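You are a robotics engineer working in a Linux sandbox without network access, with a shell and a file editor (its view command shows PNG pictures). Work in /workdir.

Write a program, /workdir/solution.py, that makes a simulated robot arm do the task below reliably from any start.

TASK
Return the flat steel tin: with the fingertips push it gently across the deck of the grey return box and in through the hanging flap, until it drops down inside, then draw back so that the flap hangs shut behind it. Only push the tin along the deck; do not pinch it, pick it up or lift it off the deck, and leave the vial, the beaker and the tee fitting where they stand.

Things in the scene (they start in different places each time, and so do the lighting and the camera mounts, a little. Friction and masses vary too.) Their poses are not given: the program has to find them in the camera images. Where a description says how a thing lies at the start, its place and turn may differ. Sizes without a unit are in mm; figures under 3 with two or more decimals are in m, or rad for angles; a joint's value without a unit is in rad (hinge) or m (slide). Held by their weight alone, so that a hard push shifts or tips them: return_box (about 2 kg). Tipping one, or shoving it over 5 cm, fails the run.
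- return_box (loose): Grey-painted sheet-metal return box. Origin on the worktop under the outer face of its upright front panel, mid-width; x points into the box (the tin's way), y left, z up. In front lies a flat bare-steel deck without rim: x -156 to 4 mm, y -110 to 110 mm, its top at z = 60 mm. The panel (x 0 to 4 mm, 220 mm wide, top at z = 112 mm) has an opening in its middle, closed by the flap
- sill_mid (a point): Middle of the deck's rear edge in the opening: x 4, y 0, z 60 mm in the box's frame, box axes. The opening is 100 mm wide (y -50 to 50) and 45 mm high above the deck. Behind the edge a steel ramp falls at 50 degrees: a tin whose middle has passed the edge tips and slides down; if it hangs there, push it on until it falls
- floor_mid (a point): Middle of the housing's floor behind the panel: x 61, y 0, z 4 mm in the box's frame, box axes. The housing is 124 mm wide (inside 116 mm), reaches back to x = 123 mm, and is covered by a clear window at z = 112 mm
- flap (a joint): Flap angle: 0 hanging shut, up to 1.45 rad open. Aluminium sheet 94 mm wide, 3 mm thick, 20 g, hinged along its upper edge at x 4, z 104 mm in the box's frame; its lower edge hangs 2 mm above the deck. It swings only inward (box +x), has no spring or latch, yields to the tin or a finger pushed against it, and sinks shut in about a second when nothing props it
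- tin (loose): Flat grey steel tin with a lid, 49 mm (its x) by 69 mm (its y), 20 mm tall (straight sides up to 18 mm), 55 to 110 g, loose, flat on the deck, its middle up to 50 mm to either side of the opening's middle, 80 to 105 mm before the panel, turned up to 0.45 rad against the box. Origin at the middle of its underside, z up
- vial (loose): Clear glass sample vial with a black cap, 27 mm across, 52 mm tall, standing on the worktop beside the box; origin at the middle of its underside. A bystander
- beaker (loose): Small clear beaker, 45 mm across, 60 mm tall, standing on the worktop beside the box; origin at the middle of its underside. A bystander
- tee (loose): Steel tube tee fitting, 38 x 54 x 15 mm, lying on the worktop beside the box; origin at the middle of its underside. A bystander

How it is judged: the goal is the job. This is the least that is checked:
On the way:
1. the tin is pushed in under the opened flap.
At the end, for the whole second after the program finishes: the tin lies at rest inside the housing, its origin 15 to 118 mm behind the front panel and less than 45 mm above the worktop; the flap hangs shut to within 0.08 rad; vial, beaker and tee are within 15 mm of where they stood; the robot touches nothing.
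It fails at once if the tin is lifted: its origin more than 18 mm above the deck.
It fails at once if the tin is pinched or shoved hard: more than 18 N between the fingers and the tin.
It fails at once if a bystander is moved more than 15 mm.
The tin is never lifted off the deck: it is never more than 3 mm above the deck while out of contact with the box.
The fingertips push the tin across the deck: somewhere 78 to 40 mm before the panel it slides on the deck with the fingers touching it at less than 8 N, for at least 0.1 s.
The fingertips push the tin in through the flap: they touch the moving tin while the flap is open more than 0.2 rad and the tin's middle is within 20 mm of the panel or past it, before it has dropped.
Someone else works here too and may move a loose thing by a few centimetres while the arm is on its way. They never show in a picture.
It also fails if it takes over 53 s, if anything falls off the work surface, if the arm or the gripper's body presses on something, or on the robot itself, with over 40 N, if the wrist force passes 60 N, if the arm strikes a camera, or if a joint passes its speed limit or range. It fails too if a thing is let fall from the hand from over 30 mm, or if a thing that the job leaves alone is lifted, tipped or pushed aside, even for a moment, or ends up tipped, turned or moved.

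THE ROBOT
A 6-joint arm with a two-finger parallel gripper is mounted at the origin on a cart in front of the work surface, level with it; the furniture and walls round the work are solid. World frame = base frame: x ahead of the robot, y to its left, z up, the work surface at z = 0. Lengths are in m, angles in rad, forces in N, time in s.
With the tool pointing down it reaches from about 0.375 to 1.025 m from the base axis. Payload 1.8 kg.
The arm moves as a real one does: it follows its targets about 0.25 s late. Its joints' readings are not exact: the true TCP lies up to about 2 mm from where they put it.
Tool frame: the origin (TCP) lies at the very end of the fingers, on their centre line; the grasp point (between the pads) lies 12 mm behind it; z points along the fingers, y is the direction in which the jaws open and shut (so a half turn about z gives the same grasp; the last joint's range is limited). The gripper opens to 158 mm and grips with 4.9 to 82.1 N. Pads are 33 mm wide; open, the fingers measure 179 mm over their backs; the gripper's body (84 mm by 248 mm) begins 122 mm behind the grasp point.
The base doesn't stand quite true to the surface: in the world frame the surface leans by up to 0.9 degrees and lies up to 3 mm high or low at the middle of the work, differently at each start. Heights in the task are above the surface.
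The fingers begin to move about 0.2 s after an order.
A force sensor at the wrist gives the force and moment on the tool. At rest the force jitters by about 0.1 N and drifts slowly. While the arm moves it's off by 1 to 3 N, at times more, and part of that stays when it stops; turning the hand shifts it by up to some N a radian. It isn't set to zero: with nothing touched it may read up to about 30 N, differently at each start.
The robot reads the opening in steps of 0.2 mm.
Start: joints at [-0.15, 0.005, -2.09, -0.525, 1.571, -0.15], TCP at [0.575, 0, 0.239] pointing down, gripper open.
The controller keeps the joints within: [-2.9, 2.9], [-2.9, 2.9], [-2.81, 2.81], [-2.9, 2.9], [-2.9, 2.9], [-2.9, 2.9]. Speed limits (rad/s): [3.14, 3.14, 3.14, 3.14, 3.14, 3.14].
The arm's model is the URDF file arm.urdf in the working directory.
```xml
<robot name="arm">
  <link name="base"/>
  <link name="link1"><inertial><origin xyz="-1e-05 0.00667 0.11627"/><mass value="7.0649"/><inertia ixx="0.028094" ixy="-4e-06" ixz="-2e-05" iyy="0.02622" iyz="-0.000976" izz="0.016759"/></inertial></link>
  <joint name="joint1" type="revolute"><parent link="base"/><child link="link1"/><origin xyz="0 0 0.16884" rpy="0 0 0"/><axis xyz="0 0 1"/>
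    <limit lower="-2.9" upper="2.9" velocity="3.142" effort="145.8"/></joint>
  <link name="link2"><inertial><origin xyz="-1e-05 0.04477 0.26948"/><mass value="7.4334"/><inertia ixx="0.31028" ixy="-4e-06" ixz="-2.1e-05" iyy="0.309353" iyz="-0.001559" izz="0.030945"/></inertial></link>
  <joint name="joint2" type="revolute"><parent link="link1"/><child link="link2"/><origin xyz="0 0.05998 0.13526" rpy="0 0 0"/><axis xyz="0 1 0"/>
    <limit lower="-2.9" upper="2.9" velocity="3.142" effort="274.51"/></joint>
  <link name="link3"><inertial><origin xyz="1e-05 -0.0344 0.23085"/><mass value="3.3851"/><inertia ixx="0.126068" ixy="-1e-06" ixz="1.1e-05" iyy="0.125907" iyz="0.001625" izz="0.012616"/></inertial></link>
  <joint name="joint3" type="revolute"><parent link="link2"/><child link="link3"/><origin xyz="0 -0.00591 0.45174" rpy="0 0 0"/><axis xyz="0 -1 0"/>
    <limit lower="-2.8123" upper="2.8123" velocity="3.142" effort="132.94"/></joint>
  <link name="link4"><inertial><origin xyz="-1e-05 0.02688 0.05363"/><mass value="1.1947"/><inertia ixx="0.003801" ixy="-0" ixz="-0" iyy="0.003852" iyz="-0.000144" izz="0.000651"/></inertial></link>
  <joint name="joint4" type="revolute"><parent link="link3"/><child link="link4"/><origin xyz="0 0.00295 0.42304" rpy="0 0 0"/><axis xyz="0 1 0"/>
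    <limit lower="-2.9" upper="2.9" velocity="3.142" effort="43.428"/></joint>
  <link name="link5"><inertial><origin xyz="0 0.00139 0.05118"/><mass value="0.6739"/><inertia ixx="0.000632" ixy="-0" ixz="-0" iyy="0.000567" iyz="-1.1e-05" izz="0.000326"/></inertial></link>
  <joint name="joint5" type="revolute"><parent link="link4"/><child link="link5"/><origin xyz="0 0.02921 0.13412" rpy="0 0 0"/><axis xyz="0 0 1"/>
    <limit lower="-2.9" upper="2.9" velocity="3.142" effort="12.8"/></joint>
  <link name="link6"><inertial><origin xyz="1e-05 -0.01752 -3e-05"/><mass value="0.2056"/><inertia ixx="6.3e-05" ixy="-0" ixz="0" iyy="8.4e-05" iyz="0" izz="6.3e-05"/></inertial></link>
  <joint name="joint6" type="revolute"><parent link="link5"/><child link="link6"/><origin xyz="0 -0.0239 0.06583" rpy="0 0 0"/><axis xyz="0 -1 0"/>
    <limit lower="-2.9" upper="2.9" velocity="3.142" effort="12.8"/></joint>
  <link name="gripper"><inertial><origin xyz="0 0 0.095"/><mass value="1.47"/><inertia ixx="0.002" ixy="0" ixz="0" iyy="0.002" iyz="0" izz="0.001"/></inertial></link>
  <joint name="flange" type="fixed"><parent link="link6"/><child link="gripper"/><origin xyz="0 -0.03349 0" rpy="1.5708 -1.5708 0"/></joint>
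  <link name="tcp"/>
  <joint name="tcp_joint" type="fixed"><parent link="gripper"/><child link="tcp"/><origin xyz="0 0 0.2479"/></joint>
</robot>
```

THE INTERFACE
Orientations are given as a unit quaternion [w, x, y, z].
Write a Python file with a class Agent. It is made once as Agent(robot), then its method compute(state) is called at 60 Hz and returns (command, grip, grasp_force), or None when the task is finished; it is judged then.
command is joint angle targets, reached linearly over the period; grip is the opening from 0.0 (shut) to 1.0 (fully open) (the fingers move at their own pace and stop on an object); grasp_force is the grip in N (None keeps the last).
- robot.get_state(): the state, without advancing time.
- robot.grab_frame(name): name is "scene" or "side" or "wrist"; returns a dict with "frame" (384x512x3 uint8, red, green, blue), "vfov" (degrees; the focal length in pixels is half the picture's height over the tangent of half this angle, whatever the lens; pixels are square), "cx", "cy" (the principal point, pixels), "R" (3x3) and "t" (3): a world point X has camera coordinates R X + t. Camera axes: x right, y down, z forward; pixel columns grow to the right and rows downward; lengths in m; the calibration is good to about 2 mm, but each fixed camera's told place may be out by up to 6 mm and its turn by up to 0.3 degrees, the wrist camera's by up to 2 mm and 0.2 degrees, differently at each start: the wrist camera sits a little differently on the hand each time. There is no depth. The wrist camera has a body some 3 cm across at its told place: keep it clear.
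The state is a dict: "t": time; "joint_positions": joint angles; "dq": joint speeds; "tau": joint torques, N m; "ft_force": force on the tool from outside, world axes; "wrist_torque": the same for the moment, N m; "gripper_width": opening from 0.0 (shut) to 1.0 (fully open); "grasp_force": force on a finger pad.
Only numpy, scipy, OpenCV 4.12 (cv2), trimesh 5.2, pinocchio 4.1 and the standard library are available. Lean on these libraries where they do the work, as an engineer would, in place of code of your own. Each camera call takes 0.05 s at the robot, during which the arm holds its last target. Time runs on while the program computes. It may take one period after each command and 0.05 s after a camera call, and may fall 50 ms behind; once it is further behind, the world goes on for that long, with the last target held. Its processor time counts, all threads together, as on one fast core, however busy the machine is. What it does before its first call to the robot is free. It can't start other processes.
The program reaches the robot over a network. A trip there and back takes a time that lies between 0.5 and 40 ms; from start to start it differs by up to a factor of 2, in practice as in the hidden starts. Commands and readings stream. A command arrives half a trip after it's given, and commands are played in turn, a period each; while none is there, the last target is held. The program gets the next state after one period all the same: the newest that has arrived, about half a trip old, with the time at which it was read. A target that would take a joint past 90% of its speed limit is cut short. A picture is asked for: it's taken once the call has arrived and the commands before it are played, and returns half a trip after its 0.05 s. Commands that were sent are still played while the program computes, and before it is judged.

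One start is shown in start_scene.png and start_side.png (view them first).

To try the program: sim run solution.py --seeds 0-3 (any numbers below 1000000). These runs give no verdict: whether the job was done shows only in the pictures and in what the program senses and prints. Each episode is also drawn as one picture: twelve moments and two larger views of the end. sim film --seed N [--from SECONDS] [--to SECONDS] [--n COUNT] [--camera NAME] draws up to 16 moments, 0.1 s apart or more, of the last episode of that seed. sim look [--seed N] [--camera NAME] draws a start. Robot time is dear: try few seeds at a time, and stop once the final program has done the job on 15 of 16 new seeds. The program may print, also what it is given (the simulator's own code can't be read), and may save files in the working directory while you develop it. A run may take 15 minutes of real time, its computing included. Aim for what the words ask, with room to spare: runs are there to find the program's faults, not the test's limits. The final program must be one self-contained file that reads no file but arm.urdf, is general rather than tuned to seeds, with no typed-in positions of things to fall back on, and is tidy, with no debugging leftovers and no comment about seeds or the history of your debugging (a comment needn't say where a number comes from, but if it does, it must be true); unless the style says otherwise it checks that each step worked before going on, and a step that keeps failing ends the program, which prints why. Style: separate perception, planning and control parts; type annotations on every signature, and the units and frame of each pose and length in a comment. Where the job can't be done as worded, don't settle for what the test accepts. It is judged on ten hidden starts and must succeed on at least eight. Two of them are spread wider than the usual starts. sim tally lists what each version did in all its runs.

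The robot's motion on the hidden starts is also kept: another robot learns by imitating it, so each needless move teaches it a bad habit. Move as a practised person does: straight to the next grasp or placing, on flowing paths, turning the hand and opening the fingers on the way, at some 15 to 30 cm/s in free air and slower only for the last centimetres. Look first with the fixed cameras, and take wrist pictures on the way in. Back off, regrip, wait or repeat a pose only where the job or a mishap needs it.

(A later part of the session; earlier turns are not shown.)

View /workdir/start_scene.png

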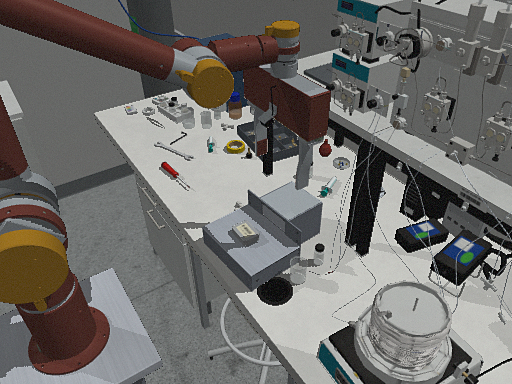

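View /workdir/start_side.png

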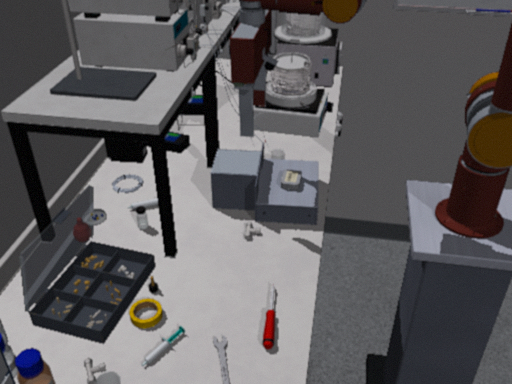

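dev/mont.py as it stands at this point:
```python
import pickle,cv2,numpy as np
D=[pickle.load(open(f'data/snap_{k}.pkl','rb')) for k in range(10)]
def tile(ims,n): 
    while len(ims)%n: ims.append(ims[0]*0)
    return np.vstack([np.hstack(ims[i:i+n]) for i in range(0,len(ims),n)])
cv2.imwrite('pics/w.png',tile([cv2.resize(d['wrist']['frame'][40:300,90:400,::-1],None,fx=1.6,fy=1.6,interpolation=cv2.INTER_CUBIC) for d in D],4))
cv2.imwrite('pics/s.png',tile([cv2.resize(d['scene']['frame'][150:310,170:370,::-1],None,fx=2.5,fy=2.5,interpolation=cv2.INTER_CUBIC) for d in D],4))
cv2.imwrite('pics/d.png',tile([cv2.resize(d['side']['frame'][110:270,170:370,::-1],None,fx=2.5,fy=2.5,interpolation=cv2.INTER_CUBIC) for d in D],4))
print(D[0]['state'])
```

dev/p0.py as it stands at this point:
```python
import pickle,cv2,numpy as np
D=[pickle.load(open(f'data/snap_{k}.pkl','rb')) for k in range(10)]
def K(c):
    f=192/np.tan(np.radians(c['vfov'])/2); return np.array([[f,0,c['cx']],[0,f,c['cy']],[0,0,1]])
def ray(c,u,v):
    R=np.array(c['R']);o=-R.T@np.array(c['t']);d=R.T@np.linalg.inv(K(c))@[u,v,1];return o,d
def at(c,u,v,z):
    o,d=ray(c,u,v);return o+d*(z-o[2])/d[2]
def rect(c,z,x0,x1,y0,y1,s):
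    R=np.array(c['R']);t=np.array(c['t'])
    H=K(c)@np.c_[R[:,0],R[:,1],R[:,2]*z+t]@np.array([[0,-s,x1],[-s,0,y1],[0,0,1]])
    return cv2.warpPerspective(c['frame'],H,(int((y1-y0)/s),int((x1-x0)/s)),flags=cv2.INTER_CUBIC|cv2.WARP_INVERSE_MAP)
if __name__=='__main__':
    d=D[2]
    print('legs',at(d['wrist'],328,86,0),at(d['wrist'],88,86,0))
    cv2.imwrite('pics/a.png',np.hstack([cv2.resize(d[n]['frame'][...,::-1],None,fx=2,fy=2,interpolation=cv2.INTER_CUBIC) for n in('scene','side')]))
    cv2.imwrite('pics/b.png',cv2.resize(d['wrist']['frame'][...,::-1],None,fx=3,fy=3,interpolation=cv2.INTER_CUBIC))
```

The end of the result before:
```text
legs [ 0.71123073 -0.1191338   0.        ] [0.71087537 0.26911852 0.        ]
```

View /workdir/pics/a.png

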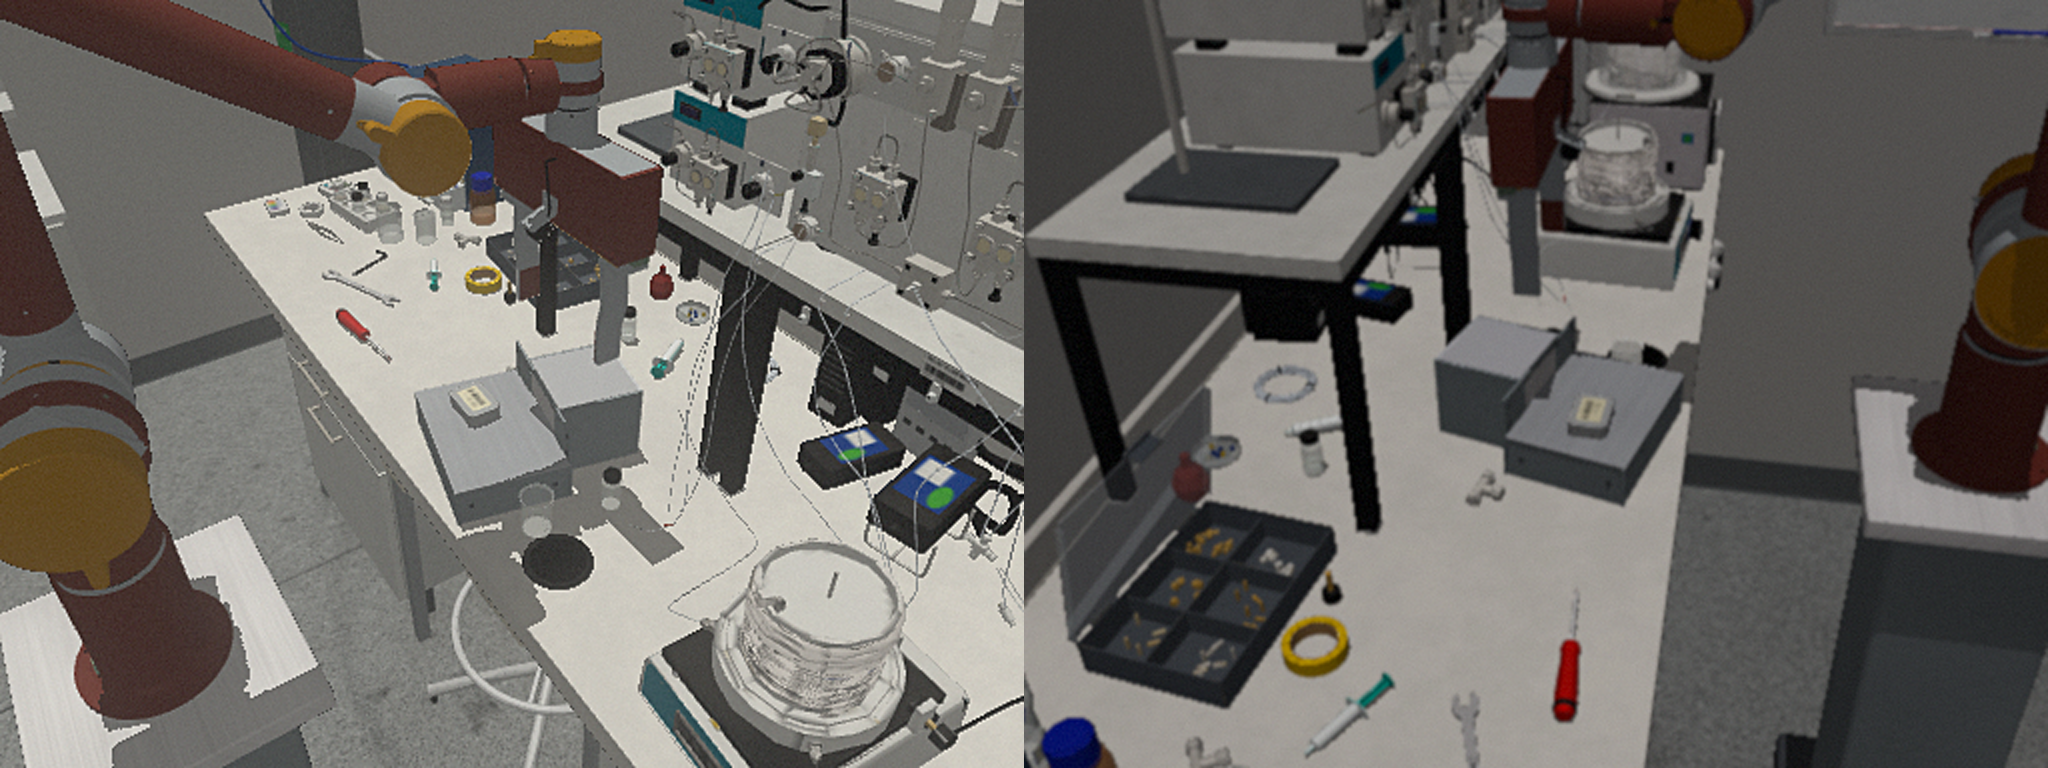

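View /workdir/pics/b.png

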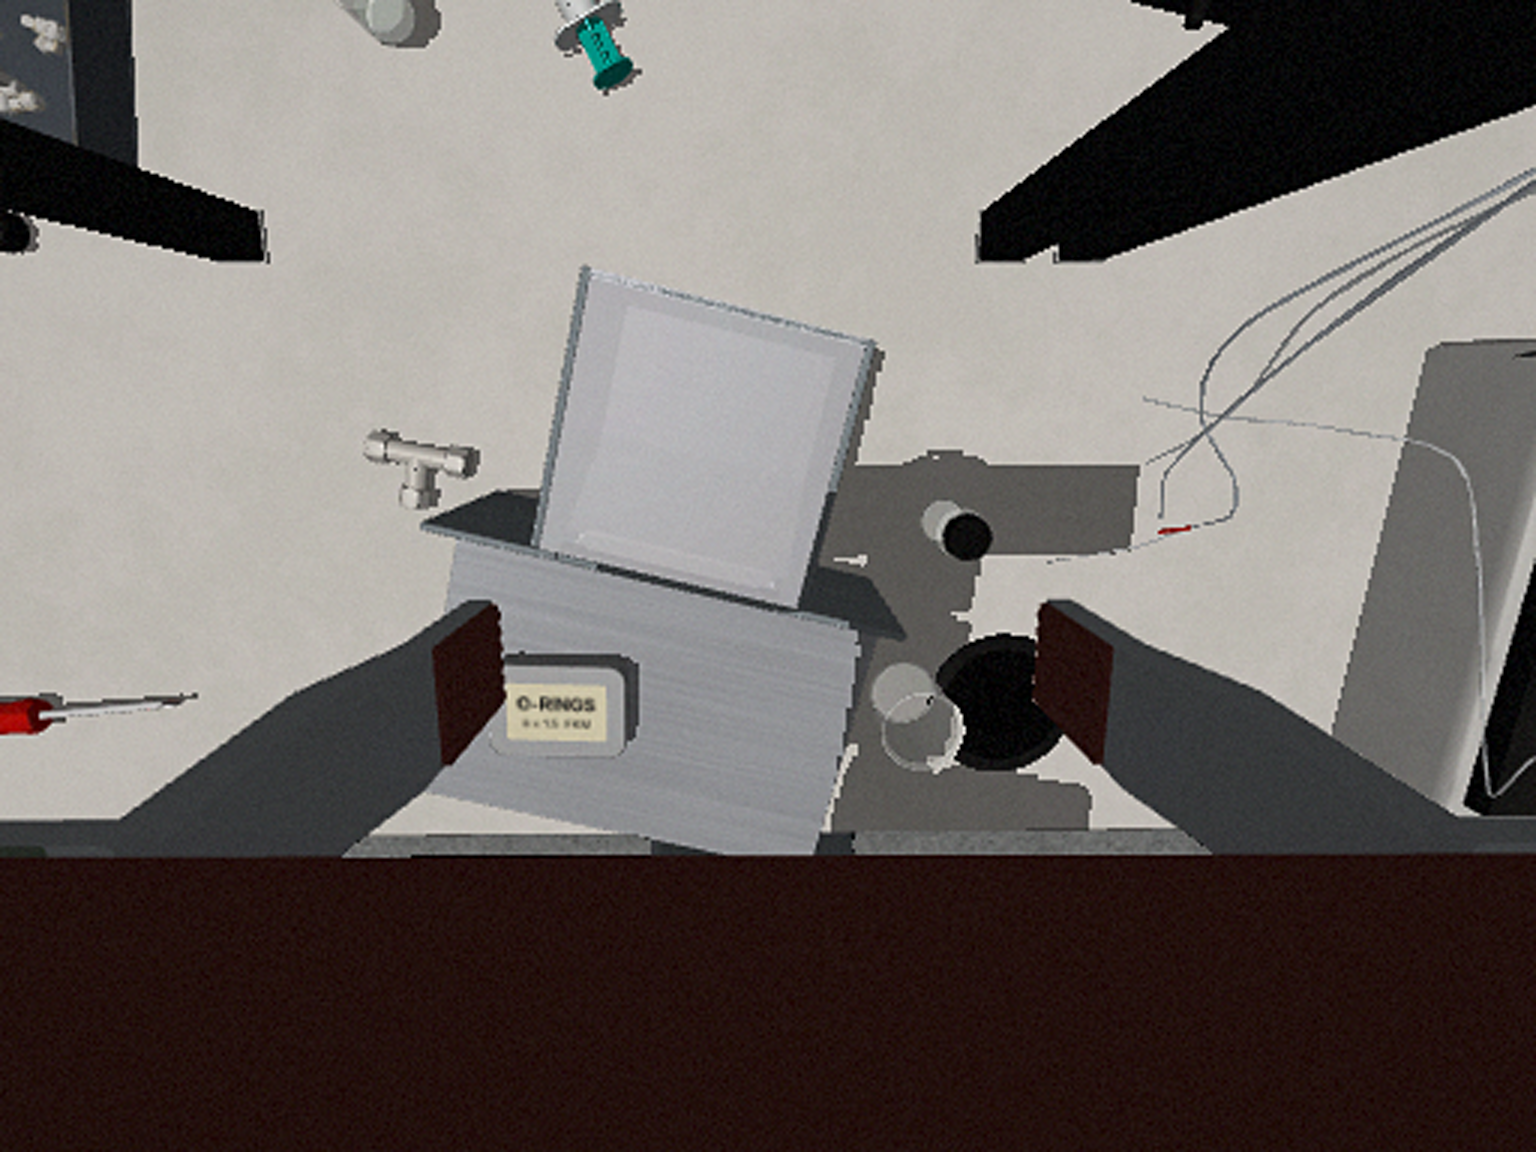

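```bash
cd /workdir; cat > dev/head.py <<'E'
"""Return the flat tin: push it across the return box's deck and in through the flap.

Lengths are in m, angles in rad, forces in N and times in s unless a comment says otherwise.
Frames (a pose is a 4x4 matrix, a planar pose is x, y, yaw):
  world  the robot's base: x ahead, y left, z up
  box    on the worktop under the panel's outer face: x into the box, y left, z up
  tin    middle of the tin's underside: x along its short side, z up
  tool   the end of the fingers: z along them, y the way the jaws open
"""
from __future__ import annotations

from dataclasses import dataclass, replace
from typing import Any, Callable, Generator, Optional

import cv2
import numpy as np
import pinocchio as pin
from scipy.interpolate import PchipInterpolator
from scipy.spatial.transform import Rotation

cv2.setNumThreads(1)

Array = np.ndarray

# Box, in the box frame (m).
DECK_Z, DECK_FRONT_X, DECK_HALF_Y = 0.060, -0.156, 0.110
PANEL_THICKNESS, BOX_TOP_Z = 0.004, 0.112
HOUSING_BACK_X, HOUSING_HALF_Y = 0.123, 0.062
OPENING_HALF_Y, OPENING_TOP_Z = 0.050, 0.105
# Tin and the cream label on its lid, in the tin frame (m).
TIN_HALF = np.array([0.0245, 0.0345])
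TIN_HEIGHT, TIN_CORNER_RADIUS = 0.020, 0.008
LABEL_HALF = np.array([0.015, 0.025])
# Hand, in the tool frame (m).
MAX_OPENING, FINGER_HALF_WIDTH, FINGER_THICKNESS = 0.158, 0.0165, 0.0105
FINGER_LENGTH, BODY_HALF = 0.134, np.array([0.042, 0.124])


class TaskError(Exception):
    """A step has failed for good; the message says why."""


def rot2(angle: float) -> Array:
    """Planar rotation by an angle (rad)."""
    c, s = np.cos(angle), np.sin(angle)
    return np.array([[c, -s], [s, c]])


def lift(planar: Array, z: float) -> Array:
    """Pose of a planar pose (m, m, rad) at height z (m), in the same frame."""
    pose = np.eye(4)
    pose[:2, :2], pose[:3, 3] = rot2(planar[2]), (planar[0], planar[1], z)
    return pose


def flatten(pose: Array) -> Array:
    """Planar pose (m, m, rad) of a pose, in the same frame."""
    return np.array([pose[0, 3], pose[1, 3], np.arctan2(pose[1, 0], pose[0, 0])])


def apply(pose: Array, points: Array) -> Array:
    """Points (m) of a pose's own frame, in its parent frame."""
    return points @ pose[:3, :3].T + pose[:3, 3]


E
cat > dev/perc.py <<'E'
# ---------------------------------------------------------------- perception

Solid = tuple[Array, Array, Array]  # pose (world), lower and upper corner in that pose's frame (m)


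class View:
    """One calibrated picture."""

    def __init__(self, shot: dict[str, Any], place_sigma: float, hand: list[Solid]) -> None:
        """place_sigma: how far the camera's told place may be out (m); hand: what may block it."""
        frame = np.asarray(shot["frame"])
        focal = 0.5 * frame.shape[0] / np.tan(np.radians(shot["vfov"]) / 2)  # pixels
        self.lens = np.array([[focal, 0, shot["cx"]], [0, focal, shot["cy"]], [0, 0, 1]])
        self.rotation = np.asarray(shot["R"], float)  # world to camera
        self.centre = -self.rotation.T @ np.asarray(shot["t"], float)  # world (m)
        self.place_sigma, self.hand = place_sigma, hand
        # In log colour an edge is as strong in shadow as in full light.
        self.log_rgb = cv2.LUT(frame, np.log(np.arange(256, dtype=np.float32) + 12))
        self.grey = cv2.transform(self.log_rgb, np.full((1, 3), 1 / 3))
        self.yellow = cv2.transform(self.log_rgb, np.array([[0.2, 0.8, -1.0]]))

    def project(self, points: Array) -> Array:
        """Pixels of world points (m)."""
        rays = (points - self.centre) @ (self.lens @ self.rotation).T
        return rays[..., :2] / np.maximum(rays[..., 2:], 1e-6)

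    def sees(self, points: Array, solids: list[Solid]) -> Array:
        """Which world points (m) are in the picture and hidden by neither a solid nor the hand."""
        pixels = self.project(points)
        seen = np.all((pixels > 4) & (pixels < np.array(self.grey.shape[::-1]) - 5), axis=1)
        for pose, low, high in solids + self.hand:
            eye = (self.centre - pose[:3, 3]) @ pose[:3, :3]
            rays = (points - self.centre) @ pose[:3, :3] + 1e-12
            a, b = (low - eye) / rays, (high - eye) / rays
            enter, leave = np.minimum(a, b).max(axis=1), np.maximum(a, b).min(axis=1)
            seen &= ~((enter < leave) & (enter < 1) & (leave > 0))
        return seen

    def rectify(self, image: Array, plane: Array, low: Array, size: Array, cell: float) -> Array:
        """The image drawn on the xy plane of a world pose: rows run along x and columns along y
        from the corner `low` (m), `size` cells of `cell` (m) each way."""
        corner = apply(plane, np.array([low[0], low[1], 0.0])) - self.centre
        warp = self.lens @ self.rotation @ np.c_[plane[:3, 1] * cell, plane[:3, 0] * cell, corner]
        return cv2.warpPerspective(image, warp, (int(size[1]), int(size[0])),
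                                   flags=cv2.INTER_LINEAR | cv2.WARP_INVERSE_MAP,
                                   borderMode=cv2.BORDER_REPLICATE)


def hand_solids(tool: Array, opening: float) -> list[Solid]:
    """Blocks round the gripper's body and fingers for a tool pose (world) and an opening (m)."""
    solids = [(tool, np.r_[-BODY_HALF - 0.002, -0.2], np.r_[BODY_HALF + 0.002, -FINGER_LENGTH])]
    width = FINGER_HALF_WIDTH + 0.003
    for near, far, thickness in ((0.002, -0.035, 0.018), (-0.035, -FINGER_LENGTH, 0.040)):
        inner, outer = opening / 2 - 0.003, opening / 2 + thickness
        solids.append((tool, np.array([-width, inner, far]), np.array([width, outer, near])))
        solids.append((tool, np.array([-width, -outer, far]), np.array([width, -inner, near])))
    return solids


def box_solids(box: Array) -> list[Solid]:
    """The deck, panel and housing of a box pose (world), shrunk so as not to hide their own edges."""
    blocks = (((DECK_FRONT_X, -DECK_HALF_Y, 0), (PANEL_THICKNESS, DECK_HALF_Y, DECK_Z)),
              ((0, -DECK_HALF_Y, 0), (PANEL_THICKNESS, DECK_HALF_Y, BOX_TOP_Z)),
              ((0, -HOUSING_HALF_Y, 0), (HOUSING_BACK_X, HOUSING_HALF_Y, BOX_TOP_Z)))
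    return [(box, np.add(low, 3e-4), np.subtract(high, 3e-4)) for low, high in blocks]


def tin_solid(tin: Array) -> Solid:
    """Block round a tin pose (world)."""
    return tin, np.r_[-TIN_HALF - 0.002, 0], np.r_[TIN_HALF + 0.002, TIN_HEIGHT]


@dataclass(frozen=True)
class Edges:
    """Short pieces of a thing's straight edges, in the thing's own frame."""
    points: Array  # middles (m)
    steps: Array  # from each middle to the piece's end (m)

    @staticmethod
    def along(lines: list[tuple[tuple[float, ...], tuple[float, ...]]], spacing: float) -> Edges:
        """Cut lines, given by their ends (m), into pieces about `spacing` (m) long."""
        points, steps = [], []
        for start, end in np.array(lines, float):
            count = max(1, round(np.linalg.norm(end - start) / spacing))
            step = (end - start) / count
            points += [start + (i + 0.5) * step for i in range(count)]
            steps += [step / 2] * count
        return Edges(np.array(points), np.array(steps))


def box_edges(spacing: float) -> Edges:
    """The box's outer edges in pieces of `spacing` (m), box frame."""
    front, back, wide, narrow = DECK_FRONT_X, HOUSING_BACK_X, DECK_HALF_Y, HOUSING_HALF_Y
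    sheet, top = PANEL_THICKNESS, BOX_TOP_Z
    lines = [((front, -wide, z), (front, wide, z)) for z in (0, DECK_Z)]
    lines += [((back, -narrow, z), (back, narrow, z)) for z in (0, top)]
    lines += [((0, -wide, z), (0, wide, z)) for z in (DECK_Z, top)]
    for s in (-1, 1):
        lines += [((front, s * wide, z), (0, s * wide, z)) for z in (0, DECK_Z)]
        lines += [((sheet, s * narrow, z), (back, s * narrow, z)) for z in (0, top)]
        lines += [((sheet, s * narrow, z), (sheet, s * wide, z)) for z in (0, top)]
        lines += [((front, s * wide, 0), (front, s * wide, DECK_Z)),
                  ((back, s * narrow, 0), (back, s * narrow, top)),
                  ((sheet, s * wide, 0), (sheet, s * wide, top))]
    return Edges.along(lines, spacing)


BOX_EDGES = box_edges(0.012)


def match_edges(view: View, image: Array, points: Array, steps: Array, reach: int,
                floor: float) -> tuple[Array, Array, Array]:
    """Look for an edge up to `reach` pixels to either side of each piece (world, m).

    Returns the pieces' picture normals, the offsets along them (pixels) and weights from 0 to 1;
    an edge whose slope is `floor` per pixel gets half weight."""
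    pixels = view.project(points)
    along = view.project(points + steps) - pixels
    normals = along[:, ::-1] * (1, -1) / (np.linalg.norm(along, axis=1, keepdims=True) + 1e-9)
    offsets = np.arange(-reach - 1.5, reach + 1.6, 0.5)
    profile = 0
    for share in (-0.8, -0.4, 0.0, 0.4, 0.8):
        grid = (pixels + share * along)[:, None] + offsets[:, None] * normals[:, None]
        profile = profile + cv2.remap(image, grid.astype(np.float32), None, cv2.INTER_LINEAR) / 5
    slope, offsets = np.abs(profile[:, 3:] - profile[:, :-3]) / 1.5, offsets[1:-2] + 0.25
    before, middle, after = slope[:, :-2], slope[:, 1:-1], slope[:, 2:]
    strength = np.where((middle >= before) & (middle >= after), middle**2 / (middle**2 + floor**2), 0)
    best = np.argmax(strength * middle**0.3 * np.exp(-0.5 * (offsets[1:-1] / reach) ** 2), axis=1)
    pick = np.arange(len(points)), best
    shift = 0.25 * (before - after)[pick] / np.minimum((before - 2 * middle + after)[pick], -1e-6)
    return normals, offsets[1:-1][best] + np.clip(shift, -0.25, 0.25), strength[pick]


def edge_rows(view: View, pose: Array, points: Array, normals: Array) -> Array:
    """Pixels that world points (m) move along their normals per unit shift (m) and turn (rad)
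    of a world pose, about the pose's own axes."""
    pixels = view.project(points)
    per_metre = np.stack([np.sum((view.project(points + 1e-4 * axis) - pixels) * normals, axis=1)
                          for axis in pose[:3, :3].T], axis=1) / 1e-4
    return np.c_[per_metre, np.cross((points - pose[:3, 3]) @ pose[:3, :3], per_metre)]


def nudge(pose: Array, change: Array) -> Array:
    """A pose shifted (m) and turned (rad) along its own axes."""
    step = np.eye(4)
    step[:3, :3], step[:3, 3] = Rotation.from_rotvec(change[3:]).as_matrix(), change[:3]
    return pose @ step


def search_box(views: list[View], near: Array, reach: Array) -> Array:
    """Box pose (world) whose level edges best fit the pictures, within `reach` (m, m, rad)
    of the world pose `near`."""
    cell, margin = 0.004, 0.2
    edges = box_edges(0.022)
    half = np.ceil((reach[:2] + margin) / cell).astype(int)
    pad = int(margin / cell)
    layers = []
    for view in views:
        seen = view.sees(apply(near, edges.points), box_solids(near)) & (edges.steps[:, 2] == 0)
        for z in (0.0, DECK_Z, BOX_TOP_Z):
            flat = view.rectify(view.grey, near @ lift(np.zeros(3), z), -half * cell,
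                                4 * half + 1, cell / 2)
            flat = cv2.pyrDown(flat)
            slopes = cv2.Sobel(flat, -1, 0, 1, scale=1 / 8), cv2.Sobel(flat, -1, 1, 0, scale=1 / 8)
            level = seen & np.isclose(edges.points[:, 2], z)
            layers.append((slopes, slopes[0] ** 2 + slopes[1] ** 2 + 0.02**2,
                           edges.points[level, :2], edges.steps[level, 0] != 0))
    best_score, best = -1.0, near
    for yaw in np.arange(-reach[2], reach[2] + 1e-6, 0.05):
        score = np.zeros(2 * (half - pad) + 1, np.float32)
        c, s = float(np.cos(yaw)), float(np.sin(yaw))
        for (slope_x, slope_y), energy, points, lengthwise in layers:
            fits = [cv2.blur((across**2 / energy) ** 2, (2, 2))
                    for across in (c * slope_x + s * slope_y, c * slope_y - s * slope_x)]
            cells = np.rint(points @ rot2(yaw).T / cell).astype(int) + pad
            for (i, j), kind in zip(cells.tolist(), lengthwise.tolist()):
                score += fits[kind][i:i + score.shape[0], j:j + score.shape[1]]
        score = cv2.blur(score, (2, 2))
        if score.max() > best_score:
            place = (np.array(np.unravel_index(score.argmax(), score.shape)) - 1 - half + pad) * cell
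            best_score, best = score.max(), near @ lift(np.r_[place, yaw], 0.0)
    return best


def fit_box(views: list[View], box: Array, sigma: Array, reaches: tuple[int, ...],
            blockers: list[Solid]) -> tuple[Array, float]:
    """Refine a box pose (world), trusted to `sigma` (m and rad, box axes), on the pictures' edges,
    and correct the cameras' places with it. Returns the pose and the share of edges that fit."""
    sigmas = np.concatenate([sigma] + [np.full(3, view.place_sigma) for view in views])
    total = np.zeros(len(sigmas))
    visible = [view.sees(apply(box, BOX_EDGES.points), box_solids(box) + blockers) for view in views]
    support = 0.0
    for reach in reaches:
        rows, errors, strengths = [], [], []
        for k, (view, seen) in enumerate(zip(views, visible)):
            if not seen.any():
                continue
            points = apply(box, BOX_EDGES.points[seen])
            normals, error, strength = match_edges(
                view, view.grey, points, BOX_EDGES.steps[seen] @ box[:3, :3].T, reach, 0.025)
            row = np.zeros((len(points), len(sigmas)))
            row[:, :6] = edge_rows(view, box, points, normals)
            row[:, 6 + 3 * k:9 + 3 * k] = -row[:, :3]
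            rows.append(row), errors.append(error), strengths.append(strength)
        if not rows:
            break
        change, support = solve_robustly(np.vstack(rows), np.concatenate(errors),
                                         np.concatenate(strengths), reach, sigmas, total)
        total += change
        for k, view in enumerate(views):
            view.centre = view.centre + box[:3, :3] @ change[6 + 3 * k:9 + 3 * k]
        box = nudge(box, change[:6])
    return box, support


def solve_robustly(rows: Array, errors: Array, strengths: Array, reach: int, sigmas: Array,
                   so_far: Array) -> tuple[Array, float]:
    """Change that explains most edge offsets (pixels) and keeps `so_far` + change near zero on
    the scale of `sigmas`; also the share of edges which then lie within 1.2 pixels."""
    change = np.zeros(len(sigmas))
    for scale in np.geomspace(reach, max(0.7, reach / 5), 5):
        weights = strengths / (1 + ((errors - rows @ change) / scale) ** 2) ** 2
        change = np.linalg.solve((rows.T * weights) @ rows + np.diag(sigmas**-2.0),
                                 rows.T @ (weights * errors) - so_far / sigmas**2)
    return change, float(np.mean((np.abs(errors - rows @ change) < 1.2) & (strengths > 0.3)))


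E
cat > dev/t1.py <<'E'
import sys,time,pickle
exec(open('dev/head.py').read()+open('dev/perc.py').read())
np.set_printoptions(precision=4,suppress=True,linewidth=150)
model=pin.buildModelFromUrdf('arm.urdf');data=model.createData();fid=model.getFrameId('tcp')
def fk(q):
    pin.framesForwardKinematics(model,data,np.array(q));return data.oMf[fid].homogeneous.copy()
def tile(ims,n): 
    while len(ims)%n: ims.append(ims[0]*0)
    return np.vstack([np.hstack(ims[i:i+n]) for i in range(0,len(ims),n)])
def draw(shot,v,box,extra=None,S=3,half=(100,80)):
    im=cv2.resize(shot['frame'][...,::-1],None,fx=S,fy=S,interpolation=cv2.INTER_CUBIC)
    P=apply(box,BOX_EDGES.points);P=P[v.sees(P,box_solids(box))]
    for p in v.project(P): cv2.circle(im,tuple(np.rint((p+.5)*S-.5).astype(int)),1,(0,0,255),-1)
    if extra is not None:
        for p in v.project(extra): cv2.circle(im,tuple(np.rint((p+.5)*S-.5).astype(int)),1,(0,255,0),-1)
    c=(v.project(apply(box,np.array([-.03,0,.06])))*S)
    return cv2.getRectSubPix(im,(2*half[0]*S,2*half[1]*S),(round(c[0])+.5,round(c[1])+.5))
if __name__=='__main__':
  ims=[]
  for k in range(10):
    d=pickle.load(open(f'data/snap_{k}.pkl','rb'))
    T=fk(d['state']['joint_positions']);h=hand_solids(T,.158)
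    t0=time.process_time()
    vs=[View(d[n],s,h) for n,s in(('scene',.005),('side',.005),('wrist',.0005))]
    c0=[v.centre.copy() for v in vs]
    b0=search_box(vs,lift(np.array([.6,0,0]),0),np.array([.2,.25,.7]));t1=time.process_time()
    b,s=fit_box(vs,b0,np.array([.02,.02,.003,.008,.008,.1]),(7,5,3,2,2),[]);t2=time.process_time()
    print(k,flatten(b0),flatten(b),b[2,3].round(4),b[:2,2],round(s,2),round(t1-t0,3),round(t2-t1,3),[((v.centre-c)*1e3).round(1) for v,c in zip(vs,c0)])
    ims+=[draw(d[n],v,b,half=(110,100)) for n,v in zip(('scene','side','wrist'),vs)]
  cv2.imwrite('pics/a.png',tile(ims[:9],3));cv2.imwrite('pics/b.png',tile(ims[12:21],3))
  print(T, np.linalg.inv(T)@np.r_[c0[2],1])
E
OMP_NUM_THREADS=1 python dev/t1.py
```

View /workdir/pics/a.png

```text
0 [0.56  0.056 0.05 ] [0.5604 0.0579 0.0439] -0.0025 [-0.0133 -0.0034] 0.93 0.089 0.012 [array([-1. , -2.1,  4. ]), array([-0.8,  6.3, -2.6]), array([ 0. , -0. ,  0.1])]
1 [0.604 0.14  0.25 ] [0.6022 0.1405 0.2266] -0.0021 [ 0.0083 -0.0058] 0.94 0.084 0.012 [array([-4.6, -1. ,  0.6]), array([-0. ,  7. ,  0.7]), array([ 0. , -0.1,  0. ])]
2 [ 0.56   0.052 -0.25 ] [ 0.5568  0.0448 -0.2372] 0.0005 [ 0.0031 -0.0076] 0.89 0.084 0.012 [array([-2.6, -2.7, -3.3]), array([-0.2,  1.6,  8. ]), array([ 0. ,  0. , -0.1])]
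3 [ 0.572  0.032 -0.2  ] [ 0.5693  0.0251 -0.2011] -0.0038 [-0.0023 -0.0076] 0.89 0.082 0.012 [array([ 0.1, -7.2, -2. ]), array([-10.1,  -1. ,   6.1]), array([0.1, 0.1, 0.1])]
4 [ 0.568  0.072 -0.2  ] [ 0.5691  0.0704 -0.2037] -0.0001 [ 0.0064 -0.0003] 0.94 0.084 0.011 [array([ 4. , -3.3, -1.1]), array([-2. ,  4.6,  4.5]), array([-0., -0., -0.])]
5 [ 0.616 -0.008 -0.05 ] [ 0.6148 -0.0115 -0.0583] 0.0031 [ 0.0028 -0.0059] 0.9 0.082 0.012 [array([-3. , -4.6,  0.1]), array([-0.3,  3.3,  4.2]), array([ 0. ,  0. , -0.1])]
6 [ 0.616  0.104 -0.1  ] [ 0.6165  0.1061 -0.1047] -0.0019 [-0.001  -0.0141] 0.93 0.08 0.011 [array([-0.3, -3.3,  1.7]), array([-1.1,  8.2,  5.1]), array([ 0. , -0.1, -0. ])]
7 [ 0.568  0.112 -0.15 ] [ 0.5667  0.1127 -0.1323] 0.0007 [-0.0051 -0.011 ] 0.95 0.087 0.012 [array([-0.7, -3. ,  2.5]), array([-3.4,  2.8,  2.4]), array([ 0. ,  0. , -0.1])]
8 [0.584 0.068 0.15 ] [0.5832 0.0596 0.144 ] -0.0103 [ 0.0085 -0.0036] 0.95 0.081 0.012 [array([-1.9, -5.6, -8.3]), array([-4.9,  3. ,  4.2]), array([0.1, 0. , 0.3])]
9 [0.568 0.108 0.15 ] [0.5654 0.1147 0.1459] -0.0005 [ 0.002  -0.0007] 0.92 0.082 0.012 [array([-7.5, -1. ,  1.9]), array([ 1.7,  9.5, -4.1]), array([ 0.1, -0.1,  0. ])]
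[[ 0.9999  0.     -0.0117  0.5725]
 [ 0.0001 -1.      0.0019  0.0005]
 [-0.0117 -0.0019 -0.9999  0.2342]
 [ 0.      0.      0.      1.    ]] [ 0.0709 -0.0036 -0.227   1.    ]
```

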